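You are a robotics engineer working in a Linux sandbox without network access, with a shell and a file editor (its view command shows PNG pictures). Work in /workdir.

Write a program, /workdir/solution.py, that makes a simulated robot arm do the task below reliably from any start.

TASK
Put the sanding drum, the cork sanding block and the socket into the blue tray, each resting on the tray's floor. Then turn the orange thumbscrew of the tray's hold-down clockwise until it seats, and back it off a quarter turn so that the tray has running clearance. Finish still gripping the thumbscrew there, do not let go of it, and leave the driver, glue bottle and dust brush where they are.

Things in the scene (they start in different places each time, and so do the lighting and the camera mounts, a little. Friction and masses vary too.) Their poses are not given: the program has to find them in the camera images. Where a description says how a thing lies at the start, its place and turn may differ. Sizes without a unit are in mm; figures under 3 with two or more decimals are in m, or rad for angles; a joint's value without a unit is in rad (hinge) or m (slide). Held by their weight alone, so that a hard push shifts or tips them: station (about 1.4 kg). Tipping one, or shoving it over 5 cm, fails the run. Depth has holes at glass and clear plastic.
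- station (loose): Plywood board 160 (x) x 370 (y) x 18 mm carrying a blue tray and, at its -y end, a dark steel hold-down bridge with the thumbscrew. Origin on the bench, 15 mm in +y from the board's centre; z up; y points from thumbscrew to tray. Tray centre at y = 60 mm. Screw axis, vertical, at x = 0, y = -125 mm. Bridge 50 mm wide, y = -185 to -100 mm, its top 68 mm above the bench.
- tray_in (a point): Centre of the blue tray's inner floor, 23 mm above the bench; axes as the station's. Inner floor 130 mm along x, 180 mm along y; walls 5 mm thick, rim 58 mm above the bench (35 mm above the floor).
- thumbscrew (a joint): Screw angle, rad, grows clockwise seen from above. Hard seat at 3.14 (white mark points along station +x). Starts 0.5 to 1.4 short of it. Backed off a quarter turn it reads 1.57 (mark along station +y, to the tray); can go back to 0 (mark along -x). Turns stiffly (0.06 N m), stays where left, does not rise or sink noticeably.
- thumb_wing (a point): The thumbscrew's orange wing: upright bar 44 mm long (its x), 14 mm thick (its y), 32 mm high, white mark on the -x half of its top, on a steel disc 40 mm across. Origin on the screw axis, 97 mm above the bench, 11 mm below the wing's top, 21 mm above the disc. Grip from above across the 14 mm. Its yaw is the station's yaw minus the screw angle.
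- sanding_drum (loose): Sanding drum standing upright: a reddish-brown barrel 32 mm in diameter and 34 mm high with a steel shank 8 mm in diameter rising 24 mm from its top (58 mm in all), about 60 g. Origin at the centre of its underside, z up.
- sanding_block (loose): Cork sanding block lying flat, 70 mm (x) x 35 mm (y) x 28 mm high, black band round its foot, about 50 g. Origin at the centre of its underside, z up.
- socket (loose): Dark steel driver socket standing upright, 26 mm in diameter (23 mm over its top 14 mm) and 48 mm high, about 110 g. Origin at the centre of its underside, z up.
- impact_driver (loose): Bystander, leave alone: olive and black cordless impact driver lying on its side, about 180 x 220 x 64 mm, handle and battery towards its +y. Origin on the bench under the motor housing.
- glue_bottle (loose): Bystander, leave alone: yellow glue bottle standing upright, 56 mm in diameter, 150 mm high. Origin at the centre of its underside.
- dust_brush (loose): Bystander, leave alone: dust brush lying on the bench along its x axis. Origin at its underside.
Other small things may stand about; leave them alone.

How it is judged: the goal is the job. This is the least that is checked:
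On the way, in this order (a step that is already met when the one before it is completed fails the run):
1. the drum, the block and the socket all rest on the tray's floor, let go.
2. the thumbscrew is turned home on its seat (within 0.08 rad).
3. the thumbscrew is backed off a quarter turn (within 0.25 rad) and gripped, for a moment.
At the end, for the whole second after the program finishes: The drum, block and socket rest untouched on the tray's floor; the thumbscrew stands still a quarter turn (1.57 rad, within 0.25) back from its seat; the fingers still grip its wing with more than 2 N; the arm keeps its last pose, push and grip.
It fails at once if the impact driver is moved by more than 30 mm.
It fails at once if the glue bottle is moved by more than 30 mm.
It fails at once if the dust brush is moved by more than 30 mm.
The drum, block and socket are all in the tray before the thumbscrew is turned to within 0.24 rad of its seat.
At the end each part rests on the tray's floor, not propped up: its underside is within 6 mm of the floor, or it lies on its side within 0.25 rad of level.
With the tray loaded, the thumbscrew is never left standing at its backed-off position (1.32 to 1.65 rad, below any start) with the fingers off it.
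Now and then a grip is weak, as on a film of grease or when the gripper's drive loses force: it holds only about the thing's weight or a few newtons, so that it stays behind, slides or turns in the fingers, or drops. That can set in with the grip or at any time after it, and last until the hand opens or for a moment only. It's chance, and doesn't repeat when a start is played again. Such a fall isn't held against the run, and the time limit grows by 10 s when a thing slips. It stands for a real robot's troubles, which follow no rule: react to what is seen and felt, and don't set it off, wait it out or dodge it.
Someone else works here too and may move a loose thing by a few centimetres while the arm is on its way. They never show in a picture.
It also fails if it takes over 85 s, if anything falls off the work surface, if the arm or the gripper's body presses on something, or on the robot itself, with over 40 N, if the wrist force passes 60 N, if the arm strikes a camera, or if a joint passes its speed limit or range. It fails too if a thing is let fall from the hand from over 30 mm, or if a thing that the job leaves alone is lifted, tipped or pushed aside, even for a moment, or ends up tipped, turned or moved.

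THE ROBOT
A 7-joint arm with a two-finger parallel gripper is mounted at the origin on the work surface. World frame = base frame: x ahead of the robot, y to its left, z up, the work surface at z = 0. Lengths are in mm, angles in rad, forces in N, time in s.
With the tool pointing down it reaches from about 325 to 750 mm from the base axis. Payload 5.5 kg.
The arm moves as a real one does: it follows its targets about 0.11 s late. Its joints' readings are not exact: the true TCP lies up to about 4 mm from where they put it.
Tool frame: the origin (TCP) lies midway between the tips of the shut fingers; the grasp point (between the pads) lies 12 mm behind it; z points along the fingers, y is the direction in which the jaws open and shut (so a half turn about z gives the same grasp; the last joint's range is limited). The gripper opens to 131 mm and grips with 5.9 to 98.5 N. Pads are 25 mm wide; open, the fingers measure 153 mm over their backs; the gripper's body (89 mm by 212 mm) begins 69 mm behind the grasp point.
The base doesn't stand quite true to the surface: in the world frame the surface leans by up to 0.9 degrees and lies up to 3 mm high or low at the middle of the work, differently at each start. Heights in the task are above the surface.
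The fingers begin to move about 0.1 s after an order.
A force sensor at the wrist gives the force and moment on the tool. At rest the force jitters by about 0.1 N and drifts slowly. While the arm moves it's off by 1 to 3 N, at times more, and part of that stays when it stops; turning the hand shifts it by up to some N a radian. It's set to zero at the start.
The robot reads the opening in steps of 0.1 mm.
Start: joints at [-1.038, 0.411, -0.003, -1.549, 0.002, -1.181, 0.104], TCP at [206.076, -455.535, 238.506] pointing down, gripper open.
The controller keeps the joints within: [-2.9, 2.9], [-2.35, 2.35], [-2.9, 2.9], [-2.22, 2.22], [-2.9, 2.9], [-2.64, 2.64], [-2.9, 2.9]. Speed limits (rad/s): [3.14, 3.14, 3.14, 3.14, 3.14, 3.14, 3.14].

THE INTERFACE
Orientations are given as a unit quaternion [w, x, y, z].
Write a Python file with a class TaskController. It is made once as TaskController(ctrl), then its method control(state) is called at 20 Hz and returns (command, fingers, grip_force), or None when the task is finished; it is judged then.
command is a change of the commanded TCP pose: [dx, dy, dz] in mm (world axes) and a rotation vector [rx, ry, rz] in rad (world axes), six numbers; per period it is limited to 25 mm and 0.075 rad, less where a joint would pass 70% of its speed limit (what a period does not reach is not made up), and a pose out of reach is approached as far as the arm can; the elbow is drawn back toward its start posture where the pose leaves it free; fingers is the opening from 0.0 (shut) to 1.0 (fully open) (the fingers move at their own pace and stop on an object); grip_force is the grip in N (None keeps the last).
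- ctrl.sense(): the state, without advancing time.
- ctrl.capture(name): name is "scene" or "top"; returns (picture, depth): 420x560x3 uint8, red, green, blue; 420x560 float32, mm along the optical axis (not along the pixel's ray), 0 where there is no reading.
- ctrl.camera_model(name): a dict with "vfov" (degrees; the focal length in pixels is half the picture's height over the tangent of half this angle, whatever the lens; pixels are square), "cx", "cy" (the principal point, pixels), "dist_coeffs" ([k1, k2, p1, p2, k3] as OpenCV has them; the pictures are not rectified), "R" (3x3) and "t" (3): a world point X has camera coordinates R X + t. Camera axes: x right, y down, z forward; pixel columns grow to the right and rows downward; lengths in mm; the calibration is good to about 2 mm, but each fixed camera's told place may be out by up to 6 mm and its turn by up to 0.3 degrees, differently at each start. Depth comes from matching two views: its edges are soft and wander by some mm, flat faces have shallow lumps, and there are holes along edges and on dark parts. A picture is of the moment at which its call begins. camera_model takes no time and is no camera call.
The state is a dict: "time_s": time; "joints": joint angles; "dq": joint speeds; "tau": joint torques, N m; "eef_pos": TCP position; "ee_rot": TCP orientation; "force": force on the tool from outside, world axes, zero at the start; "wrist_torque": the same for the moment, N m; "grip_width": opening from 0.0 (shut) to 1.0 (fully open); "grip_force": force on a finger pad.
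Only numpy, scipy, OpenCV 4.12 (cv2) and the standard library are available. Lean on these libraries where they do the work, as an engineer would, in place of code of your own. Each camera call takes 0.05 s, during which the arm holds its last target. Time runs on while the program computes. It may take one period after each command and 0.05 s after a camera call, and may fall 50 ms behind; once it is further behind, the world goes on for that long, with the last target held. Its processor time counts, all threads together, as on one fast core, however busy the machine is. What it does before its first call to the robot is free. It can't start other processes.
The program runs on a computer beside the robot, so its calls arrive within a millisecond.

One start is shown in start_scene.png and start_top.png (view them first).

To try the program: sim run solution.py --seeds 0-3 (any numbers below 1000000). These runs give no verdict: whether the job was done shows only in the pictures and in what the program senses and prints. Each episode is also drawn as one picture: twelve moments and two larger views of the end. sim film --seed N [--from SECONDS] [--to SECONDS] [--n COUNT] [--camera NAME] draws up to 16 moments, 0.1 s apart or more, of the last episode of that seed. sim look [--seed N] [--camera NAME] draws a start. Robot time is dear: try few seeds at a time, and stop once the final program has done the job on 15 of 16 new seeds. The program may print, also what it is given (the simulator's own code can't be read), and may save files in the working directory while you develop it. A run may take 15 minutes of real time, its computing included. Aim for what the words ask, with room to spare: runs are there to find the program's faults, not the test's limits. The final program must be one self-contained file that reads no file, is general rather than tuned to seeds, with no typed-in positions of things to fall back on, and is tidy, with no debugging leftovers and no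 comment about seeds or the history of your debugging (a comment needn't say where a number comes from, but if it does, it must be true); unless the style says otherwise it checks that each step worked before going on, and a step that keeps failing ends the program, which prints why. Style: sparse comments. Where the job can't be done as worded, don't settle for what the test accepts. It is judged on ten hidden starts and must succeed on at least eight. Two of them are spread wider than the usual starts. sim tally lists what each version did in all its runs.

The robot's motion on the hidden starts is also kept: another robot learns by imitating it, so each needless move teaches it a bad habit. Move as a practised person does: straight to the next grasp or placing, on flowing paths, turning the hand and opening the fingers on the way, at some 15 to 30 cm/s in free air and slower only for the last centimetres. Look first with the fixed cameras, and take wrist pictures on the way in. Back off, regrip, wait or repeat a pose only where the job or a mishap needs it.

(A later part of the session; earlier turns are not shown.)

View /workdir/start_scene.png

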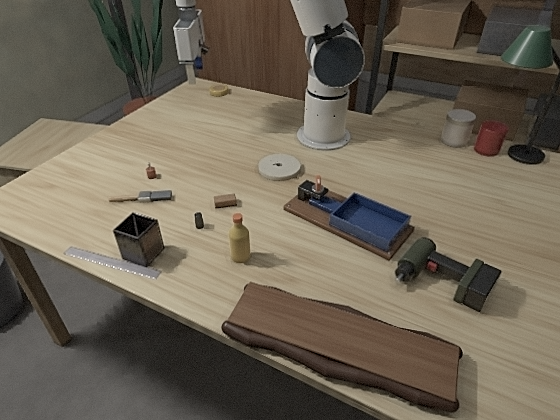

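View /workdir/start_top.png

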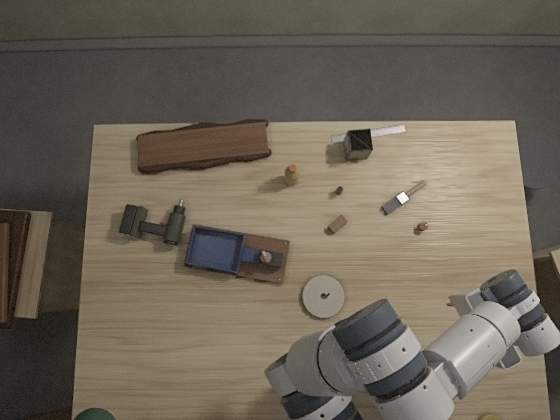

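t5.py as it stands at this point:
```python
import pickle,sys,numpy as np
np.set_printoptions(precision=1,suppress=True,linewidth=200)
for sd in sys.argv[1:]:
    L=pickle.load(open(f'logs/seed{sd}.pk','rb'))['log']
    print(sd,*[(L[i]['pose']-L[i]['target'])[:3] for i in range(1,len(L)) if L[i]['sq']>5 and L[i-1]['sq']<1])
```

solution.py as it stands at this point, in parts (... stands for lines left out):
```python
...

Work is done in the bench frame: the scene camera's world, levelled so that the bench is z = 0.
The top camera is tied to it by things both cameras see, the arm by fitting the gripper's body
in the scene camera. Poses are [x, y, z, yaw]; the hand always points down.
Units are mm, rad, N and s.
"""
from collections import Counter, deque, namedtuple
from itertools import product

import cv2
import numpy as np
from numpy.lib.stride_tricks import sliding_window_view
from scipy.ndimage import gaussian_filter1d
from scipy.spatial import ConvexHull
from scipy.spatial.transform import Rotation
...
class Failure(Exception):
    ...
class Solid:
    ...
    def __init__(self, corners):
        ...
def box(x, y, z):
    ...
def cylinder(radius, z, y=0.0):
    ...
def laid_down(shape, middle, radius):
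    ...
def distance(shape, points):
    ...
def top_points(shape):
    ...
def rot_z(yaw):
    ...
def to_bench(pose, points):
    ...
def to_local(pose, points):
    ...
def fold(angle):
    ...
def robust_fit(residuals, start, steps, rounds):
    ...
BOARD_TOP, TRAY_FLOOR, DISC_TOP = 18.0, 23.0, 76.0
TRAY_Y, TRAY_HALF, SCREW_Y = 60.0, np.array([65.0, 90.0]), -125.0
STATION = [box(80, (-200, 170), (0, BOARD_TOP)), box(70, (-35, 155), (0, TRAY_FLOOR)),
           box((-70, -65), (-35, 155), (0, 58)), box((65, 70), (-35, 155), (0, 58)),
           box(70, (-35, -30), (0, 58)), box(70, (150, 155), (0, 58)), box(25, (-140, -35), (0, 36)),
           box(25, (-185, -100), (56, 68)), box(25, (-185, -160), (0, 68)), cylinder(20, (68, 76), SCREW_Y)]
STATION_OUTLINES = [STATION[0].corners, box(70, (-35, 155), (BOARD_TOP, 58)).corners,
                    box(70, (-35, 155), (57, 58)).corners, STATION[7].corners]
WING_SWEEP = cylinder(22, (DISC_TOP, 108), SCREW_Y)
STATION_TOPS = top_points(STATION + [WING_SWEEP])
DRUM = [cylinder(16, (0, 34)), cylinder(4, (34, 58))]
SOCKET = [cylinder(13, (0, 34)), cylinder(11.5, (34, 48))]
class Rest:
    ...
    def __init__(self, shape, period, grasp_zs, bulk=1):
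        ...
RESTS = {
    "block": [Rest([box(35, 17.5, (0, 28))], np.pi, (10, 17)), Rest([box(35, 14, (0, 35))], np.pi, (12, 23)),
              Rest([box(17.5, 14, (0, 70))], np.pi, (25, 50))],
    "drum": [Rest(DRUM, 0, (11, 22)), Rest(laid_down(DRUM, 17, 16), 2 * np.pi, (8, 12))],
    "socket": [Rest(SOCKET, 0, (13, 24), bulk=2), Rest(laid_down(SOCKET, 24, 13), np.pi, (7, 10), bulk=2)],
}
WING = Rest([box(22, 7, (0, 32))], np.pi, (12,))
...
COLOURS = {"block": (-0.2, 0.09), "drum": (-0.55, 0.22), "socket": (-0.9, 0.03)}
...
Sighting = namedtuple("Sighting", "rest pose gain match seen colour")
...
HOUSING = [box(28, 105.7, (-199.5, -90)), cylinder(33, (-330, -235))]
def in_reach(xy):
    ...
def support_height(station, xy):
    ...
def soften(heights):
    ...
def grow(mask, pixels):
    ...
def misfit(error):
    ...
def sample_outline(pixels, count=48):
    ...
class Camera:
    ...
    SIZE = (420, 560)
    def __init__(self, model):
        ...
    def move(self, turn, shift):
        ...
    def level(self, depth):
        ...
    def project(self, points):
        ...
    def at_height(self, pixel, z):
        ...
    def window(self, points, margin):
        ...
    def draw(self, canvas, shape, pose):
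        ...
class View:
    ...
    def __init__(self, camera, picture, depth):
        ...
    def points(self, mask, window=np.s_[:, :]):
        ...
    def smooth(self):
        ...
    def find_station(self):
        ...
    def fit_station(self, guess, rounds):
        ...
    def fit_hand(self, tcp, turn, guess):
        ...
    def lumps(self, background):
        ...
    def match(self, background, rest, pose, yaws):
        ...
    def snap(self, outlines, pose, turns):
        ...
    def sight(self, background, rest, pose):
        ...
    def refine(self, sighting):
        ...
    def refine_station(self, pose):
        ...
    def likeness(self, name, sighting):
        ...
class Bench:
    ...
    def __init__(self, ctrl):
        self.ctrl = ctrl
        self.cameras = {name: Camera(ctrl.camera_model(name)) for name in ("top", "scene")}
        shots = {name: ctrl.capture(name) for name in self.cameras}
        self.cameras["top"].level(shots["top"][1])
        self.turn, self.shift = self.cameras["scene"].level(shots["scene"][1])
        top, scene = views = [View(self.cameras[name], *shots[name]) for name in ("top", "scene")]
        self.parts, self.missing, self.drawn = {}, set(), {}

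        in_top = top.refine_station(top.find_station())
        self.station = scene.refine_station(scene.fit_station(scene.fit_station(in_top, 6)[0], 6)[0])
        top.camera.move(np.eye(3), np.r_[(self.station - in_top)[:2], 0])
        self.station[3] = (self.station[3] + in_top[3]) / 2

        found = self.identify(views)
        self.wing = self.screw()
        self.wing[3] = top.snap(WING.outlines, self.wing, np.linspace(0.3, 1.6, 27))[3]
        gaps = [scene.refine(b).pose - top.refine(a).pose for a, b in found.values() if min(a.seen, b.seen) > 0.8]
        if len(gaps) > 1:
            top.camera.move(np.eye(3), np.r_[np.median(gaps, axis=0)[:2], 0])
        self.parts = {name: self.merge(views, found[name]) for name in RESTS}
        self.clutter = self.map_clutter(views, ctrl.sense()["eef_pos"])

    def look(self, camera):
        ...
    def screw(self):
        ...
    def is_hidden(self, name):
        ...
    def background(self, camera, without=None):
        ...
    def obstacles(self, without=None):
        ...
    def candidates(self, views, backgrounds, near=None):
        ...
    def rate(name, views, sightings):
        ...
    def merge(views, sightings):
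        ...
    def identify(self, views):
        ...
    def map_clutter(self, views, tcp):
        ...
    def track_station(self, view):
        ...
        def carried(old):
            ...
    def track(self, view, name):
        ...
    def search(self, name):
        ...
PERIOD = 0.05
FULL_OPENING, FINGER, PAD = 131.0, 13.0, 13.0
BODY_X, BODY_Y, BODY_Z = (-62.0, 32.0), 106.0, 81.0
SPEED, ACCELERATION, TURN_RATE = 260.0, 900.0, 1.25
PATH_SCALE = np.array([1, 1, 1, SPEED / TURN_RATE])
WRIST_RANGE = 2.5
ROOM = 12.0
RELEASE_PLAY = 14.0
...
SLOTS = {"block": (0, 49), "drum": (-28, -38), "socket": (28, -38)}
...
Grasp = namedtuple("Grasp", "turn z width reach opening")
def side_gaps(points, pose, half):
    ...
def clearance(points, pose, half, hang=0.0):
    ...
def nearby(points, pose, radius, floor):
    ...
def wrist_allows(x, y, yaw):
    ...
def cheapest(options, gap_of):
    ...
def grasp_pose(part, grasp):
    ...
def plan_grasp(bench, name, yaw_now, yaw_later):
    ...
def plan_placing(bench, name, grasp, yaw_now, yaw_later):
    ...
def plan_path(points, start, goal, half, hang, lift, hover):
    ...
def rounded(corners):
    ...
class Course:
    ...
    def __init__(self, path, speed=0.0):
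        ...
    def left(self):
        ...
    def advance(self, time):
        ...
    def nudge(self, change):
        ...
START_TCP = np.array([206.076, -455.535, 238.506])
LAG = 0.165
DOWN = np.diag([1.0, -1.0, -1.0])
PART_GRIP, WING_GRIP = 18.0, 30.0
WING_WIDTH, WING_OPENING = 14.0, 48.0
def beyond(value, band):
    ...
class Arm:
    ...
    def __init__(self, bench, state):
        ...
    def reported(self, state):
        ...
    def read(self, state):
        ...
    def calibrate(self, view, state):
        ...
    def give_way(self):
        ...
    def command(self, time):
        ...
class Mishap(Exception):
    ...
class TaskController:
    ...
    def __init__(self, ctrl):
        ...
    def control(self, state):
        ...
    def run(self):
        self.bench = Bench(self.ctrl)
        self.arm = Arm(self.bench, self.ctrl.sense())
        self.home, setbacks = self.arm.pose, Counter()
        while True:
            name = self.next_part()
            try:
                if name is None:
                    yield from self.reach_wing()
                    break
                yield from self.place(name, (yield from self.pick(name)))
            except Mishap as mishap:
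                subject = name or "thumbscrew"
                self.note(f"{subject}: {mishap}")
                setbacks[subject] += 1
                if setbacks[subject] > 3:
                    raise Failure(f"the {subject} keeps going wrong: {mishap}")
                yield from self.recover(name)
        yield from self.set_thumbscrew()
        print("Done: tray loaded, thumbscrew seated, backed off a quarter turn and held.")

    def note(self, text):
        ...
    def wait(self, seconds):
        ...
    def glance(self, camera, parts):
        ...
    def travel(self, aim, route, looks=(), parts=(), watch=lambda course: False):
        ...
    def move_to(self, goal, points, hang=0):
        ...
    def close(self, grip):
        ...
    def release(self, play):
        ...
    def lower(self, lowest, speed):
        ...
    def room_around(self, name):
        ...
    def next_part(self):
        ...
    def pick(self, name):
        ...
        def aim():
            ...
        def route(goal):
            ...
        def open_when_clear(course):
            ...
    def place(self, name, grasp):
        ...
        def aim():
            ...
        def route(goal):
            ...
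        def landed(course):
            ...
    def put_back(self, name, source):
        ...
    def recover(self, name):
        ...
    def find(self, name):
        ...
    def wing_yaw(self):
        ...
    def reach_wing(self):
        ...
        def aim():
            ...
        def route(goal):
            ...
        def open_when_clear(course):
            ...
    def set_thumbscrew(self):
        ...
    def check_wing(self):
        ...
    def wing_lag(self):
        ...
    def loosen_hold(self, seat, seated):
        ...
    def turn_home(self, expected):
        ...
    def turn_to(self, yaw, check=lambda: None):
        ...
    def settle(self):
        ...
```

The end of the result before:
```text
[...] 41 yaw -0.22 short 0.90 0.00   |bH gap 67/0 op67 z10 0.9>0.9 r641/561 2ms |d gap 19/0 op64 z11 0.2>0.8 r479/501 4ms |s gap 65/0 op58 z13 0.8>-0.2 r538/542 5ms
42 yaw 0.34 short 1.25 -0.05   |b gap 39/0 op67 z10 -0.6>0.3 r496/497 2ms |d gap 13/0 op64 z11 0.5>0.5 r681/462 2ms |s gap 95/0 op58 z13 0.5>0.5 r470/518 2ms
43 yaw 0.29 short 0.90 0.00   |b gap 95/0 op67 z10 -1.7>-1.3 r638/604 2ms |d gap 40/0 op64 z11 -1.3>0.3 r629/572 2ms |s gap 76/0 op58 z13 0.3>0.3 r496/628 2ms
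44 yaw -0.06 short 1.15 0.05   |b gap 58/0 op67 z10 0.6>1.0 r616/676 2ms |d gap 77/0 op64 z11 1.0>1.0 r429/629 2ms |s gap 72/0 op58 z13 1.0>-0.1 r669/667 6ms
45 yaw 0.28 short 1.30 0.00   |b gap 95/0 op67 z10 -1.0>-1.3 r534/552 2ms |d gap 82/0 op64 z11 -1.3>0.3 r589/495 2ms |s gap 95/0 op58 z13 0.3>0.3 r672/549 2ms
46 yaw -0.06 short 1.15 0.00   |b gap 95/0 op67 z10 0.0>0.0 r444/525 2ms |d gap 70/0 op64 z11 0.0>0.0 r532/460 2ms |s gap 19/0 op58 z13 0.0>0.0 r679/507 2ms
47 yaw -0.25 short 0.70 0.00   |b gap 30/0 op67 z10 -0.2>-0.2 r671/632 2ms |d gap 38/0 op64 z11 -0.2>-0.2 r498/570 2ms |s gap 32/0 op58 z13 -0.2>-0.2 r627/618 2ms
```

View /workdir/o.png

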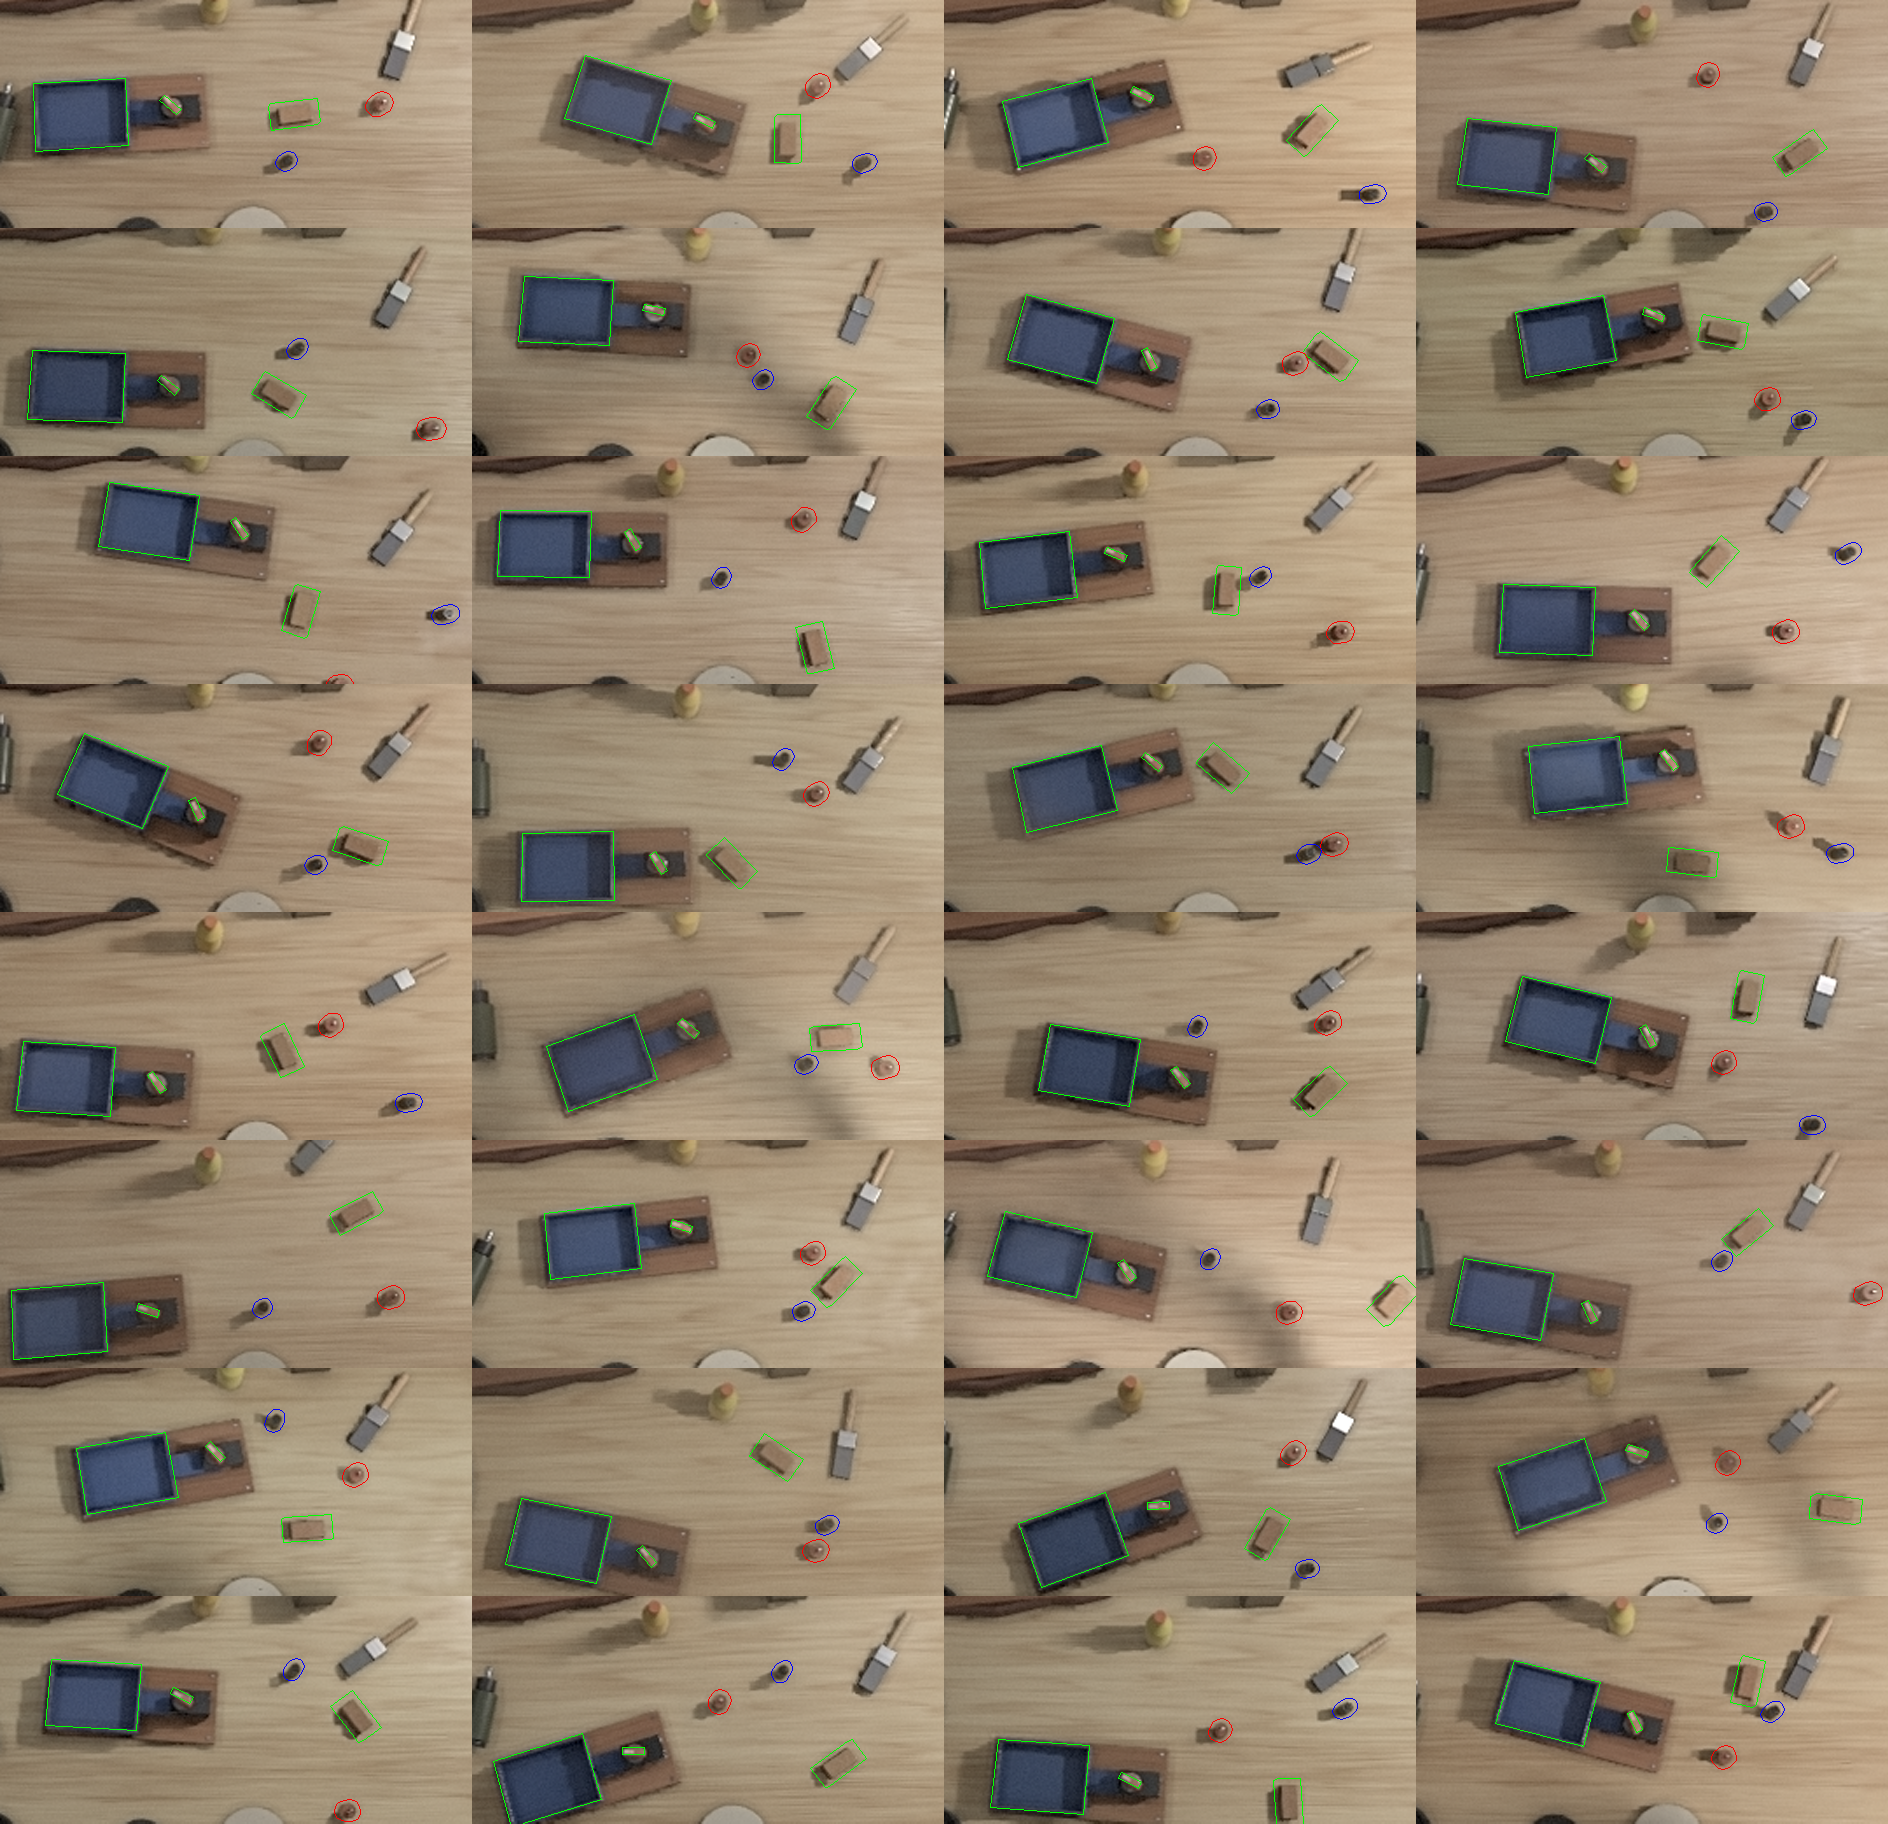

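```bash
cd /workdir; python3 - <<'E'
def rep(s,a,b):
    assert a in s,a
    return s.replace(a,b)
s=open('b_world.py').read()
s=rep(s,"np.linspace(0.3, 1.6, 27)","np.linspace(0.3, 1.45, 24)")
open('b_world.py','w').write(s)
s=open('c_task.py').read()
s=rep(s,"        self.bench = Bench(self.ctrl)\n","        self.bench = self.survey()\n")
s=rep(s,"    def note(",'''    def survey(self):
        for _ in range(2):
            with suppress(Failure):
                return Bench(self.ctrl)
        return Bench(self.ctrl)

    def note(''')
open('c_task.py','w').write(s)
s=open('a_per.py').read(); s=rep(s,"from itertools","from contextlib import suppress\nfrom itertools"); open('a_per.py','w').write(s)
E
cat a_per.py b_world.py c_task.py > solution.py
cat > t6.py <<'E'
import pickle,sys,copy
exec(open('solution.py').read())
np.set_printoptions(precision=2,suppress=True,linewidth=200)
class C:
    def __init__(s,d): s.d=d;s.k=0
    def camera_model(s,n): return s.d['m'][n]
    def capture(s,n): s.k+=1; return s.d['shots'][s.k-1][2]
    def sense(s): return s.d['shots'][0][1]
rng=np.random.default_rng(0);ES=[];EP={}
def kick(r0,r1,y): a=rng.uniform(0,7); r=rng.uniform(r0,r1); return np.array([r*np.cos(a),r*np.sin(a),0,rng.uniform(-y,y)])
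for sd in range(2,14):
    d=pickle.load(open(f'logs/seed{sd}.pk','rb')); b=Bench(C(d)); L=d['log']; t=np.array([l['t'] for l in L]); st=b.station.copy(); P=dict(b.parts)
    for k,(n,s,shot) in enumerate(d['shots'][2:-2]):
        if n!='scene': continue
        v=View(b.cameras[n],*shot); l=L[min(np.searchsorted(t,s['time_s']+.01),len(L)-1)]
        b.station=st+kick(15,45,.15); b.drawn={}; b.track_station(v); e=b.station-st; ES.append([np.hypot(*e[:2]),abs(e[3])*100])
        if ES[-1][0]>5: print('st',sd,k,e)
        b.station=st; b.drawn={}
        if s['grip_force']>0: continue
        for nm in P:
            b.parts={m:P[m]._replace(pose=l['parts'][m]) for m in P}; tr=l['parts'][nm]
            if tr[2]>0: continue
            b.parts[nm]=P[nm]._replace(pose=tr+kick(12,50,.5*(nm=='block'))); b.missing=set(); b.track(v,nm); e=b.parts[nm].pose-tr; e[3]=fold(e[3])
            EP.setdefault(nm,[]).append([np.hypot(*e[:2]),abs(e[3])])
            if np.hypot(*e[:2])>7 or abs(e[3])>.2: print(sd,k,nm,e,b.missing,'%.2f %.2f'%(b.parts[nm].match,b.parts[nm].seen))
print(len(ES),np.percentile(ES,[50,90,100],axis=0).T)
for k in EP: print(k,len(EP[k]),np.percentile(EP[k],[50,90,100],axis=0).T.ravel())
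E
export OMP_NUM_THREADS=1 OPENBLAS_NUM_THREADS=1; python3 t6.py
```

```text
st 2 4 [-6.42  1.41  0.    0.05]
2 4 socket [-13.03 -21.15   0.     0.  ] set() 0.82 1.00
st 2 10 [ 7.5  42.61  0.   -0.04]
st 3 2 [10.33  2.84  0.    0.09]
st 3 3 [ 0.04 17.83  0.    0.01]
st 3 6 [12.44  1.15  0.   -0.09]
st 4 4 [39.08 -4.81  0.    0.05]
st 4 8 [27.62 17.5   0.   -0.05]
st 4 9 [ 1.62  6.16  0.   -0.01]
st 5 3 [25.78 19.57  0.   -0.09]
st 6 0 [ 25.78 -10.2    0.     0.14]
6 0 drum [29.9   3.41  0.    0.  ] set() 0.87 1.00
6 1 drum [-33.75   5.98   0.     0.  ] set() 0.87 1.00
6 3 drum [-35.8  -23.64   0.     0.  ] set() 0.87 1.00
6 3 socket [-14.29  11.74   0.     0.  ] set() 0.81 1.00
6 4 drum [24.87 30.8   0.    0.  ] set() 0.87 1.00
7 1 socket [-11.7 -15.3   0.    0. ] set() 0.78 1.00
st 7 4 [ 2.83 15.88 -0.    0.  ]
st 7 6 [39.45  4.26  0.   -0.1 ]
st 7 9 [ 3.64 19.17 -0.   -0.  ]
st 7 10 [ -3.35 -16.25  -0.     0.  ]
st 8 0 [4.22 3.61 0.   0.07]
st 8 1 [ 1.23 -6.9   0.   -0.  ]
st 8 2 [-1.19 35.84  0.    0.06]
st 8 3 [-5.84 23.4   0.   -0.01]
8 3 drum [-36.85 -23.98   0.     0.  ] set() 0.77 1.00
st 8 5 [ 10.71 -38.87   0.     0.05]
8 5 drum [-28.71  17.99   0.     0.  ] set() 0.77 1.00
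st 8 7 [-3.93 13.58  0.   -0.01]
st 8 9 [34.02 17.37  0.    0.1 ]
9 1 drum [47.2  -7.45  0.    0.  ] {'drum'} 0.90 1.00
st 9 2 [ 7.58  4.2  -0.    0.09]
st 9 4 [ 6.77 22.9   0.    0.02]
st 9 6 [ 0.71 -5.53  0.    0.  ]
st 9 9 [-14.22  34.07   0.     0.02]
st 9 10 [28.43  0.47  0.   -0.03]
st 10 1 [11.37 13.03  0.    0.01]
10 4 socket [ 16.51 -25.57   0.     0.  ] set() 0.85 1.00
st 10 6 [36.6   1.58  0.    0.05]
st 10 8 [18.71 20.57  0.    0.04]
st 10 10 [20.03 31.66  0.    0.05]
11 1 drum [  9.05 -13.73   0.     0.  ] set() 0.77 1.00
st 11 6 [-19.3    5.4    0.     0.14]
st 11 10 [ 40.31 -10.74   0.     0.  ]
st 12 0 [10.37 19.14  0.   -0.01]
st 12 2 [ 6.76 -0.29 -0.    0.06]
st 12 3 [ 6.47 -1.11 -0.   -0.05]
st 12 6 [ 3.36 18.99 -0.   -0.  ]
st 12 7 [43.32 10.64  0.    0.1 ]
st 12 8 [ 0.99  5.56 -0.    0.  ]
13 1 socket [-9.79  7.69  0.    0.  ] set() 0.81 1.00
st 13 8 [32.1  -3.27  0.   -0.02]
st 13 9 [ 2.66 16.37  0.    0.  ]
132 [[ 1.57 31.88 44.61]
 [ 0.51  5.4  14.39]]
block 24 [0.86 1.4  3.05 0.02 0.07 0.07]
drum 48 [ 0.89 34.   47.78  0.    0.    0.  ]
socket 72 [ 0.6   1.47 30.43  0.    0.    0.  ]
```

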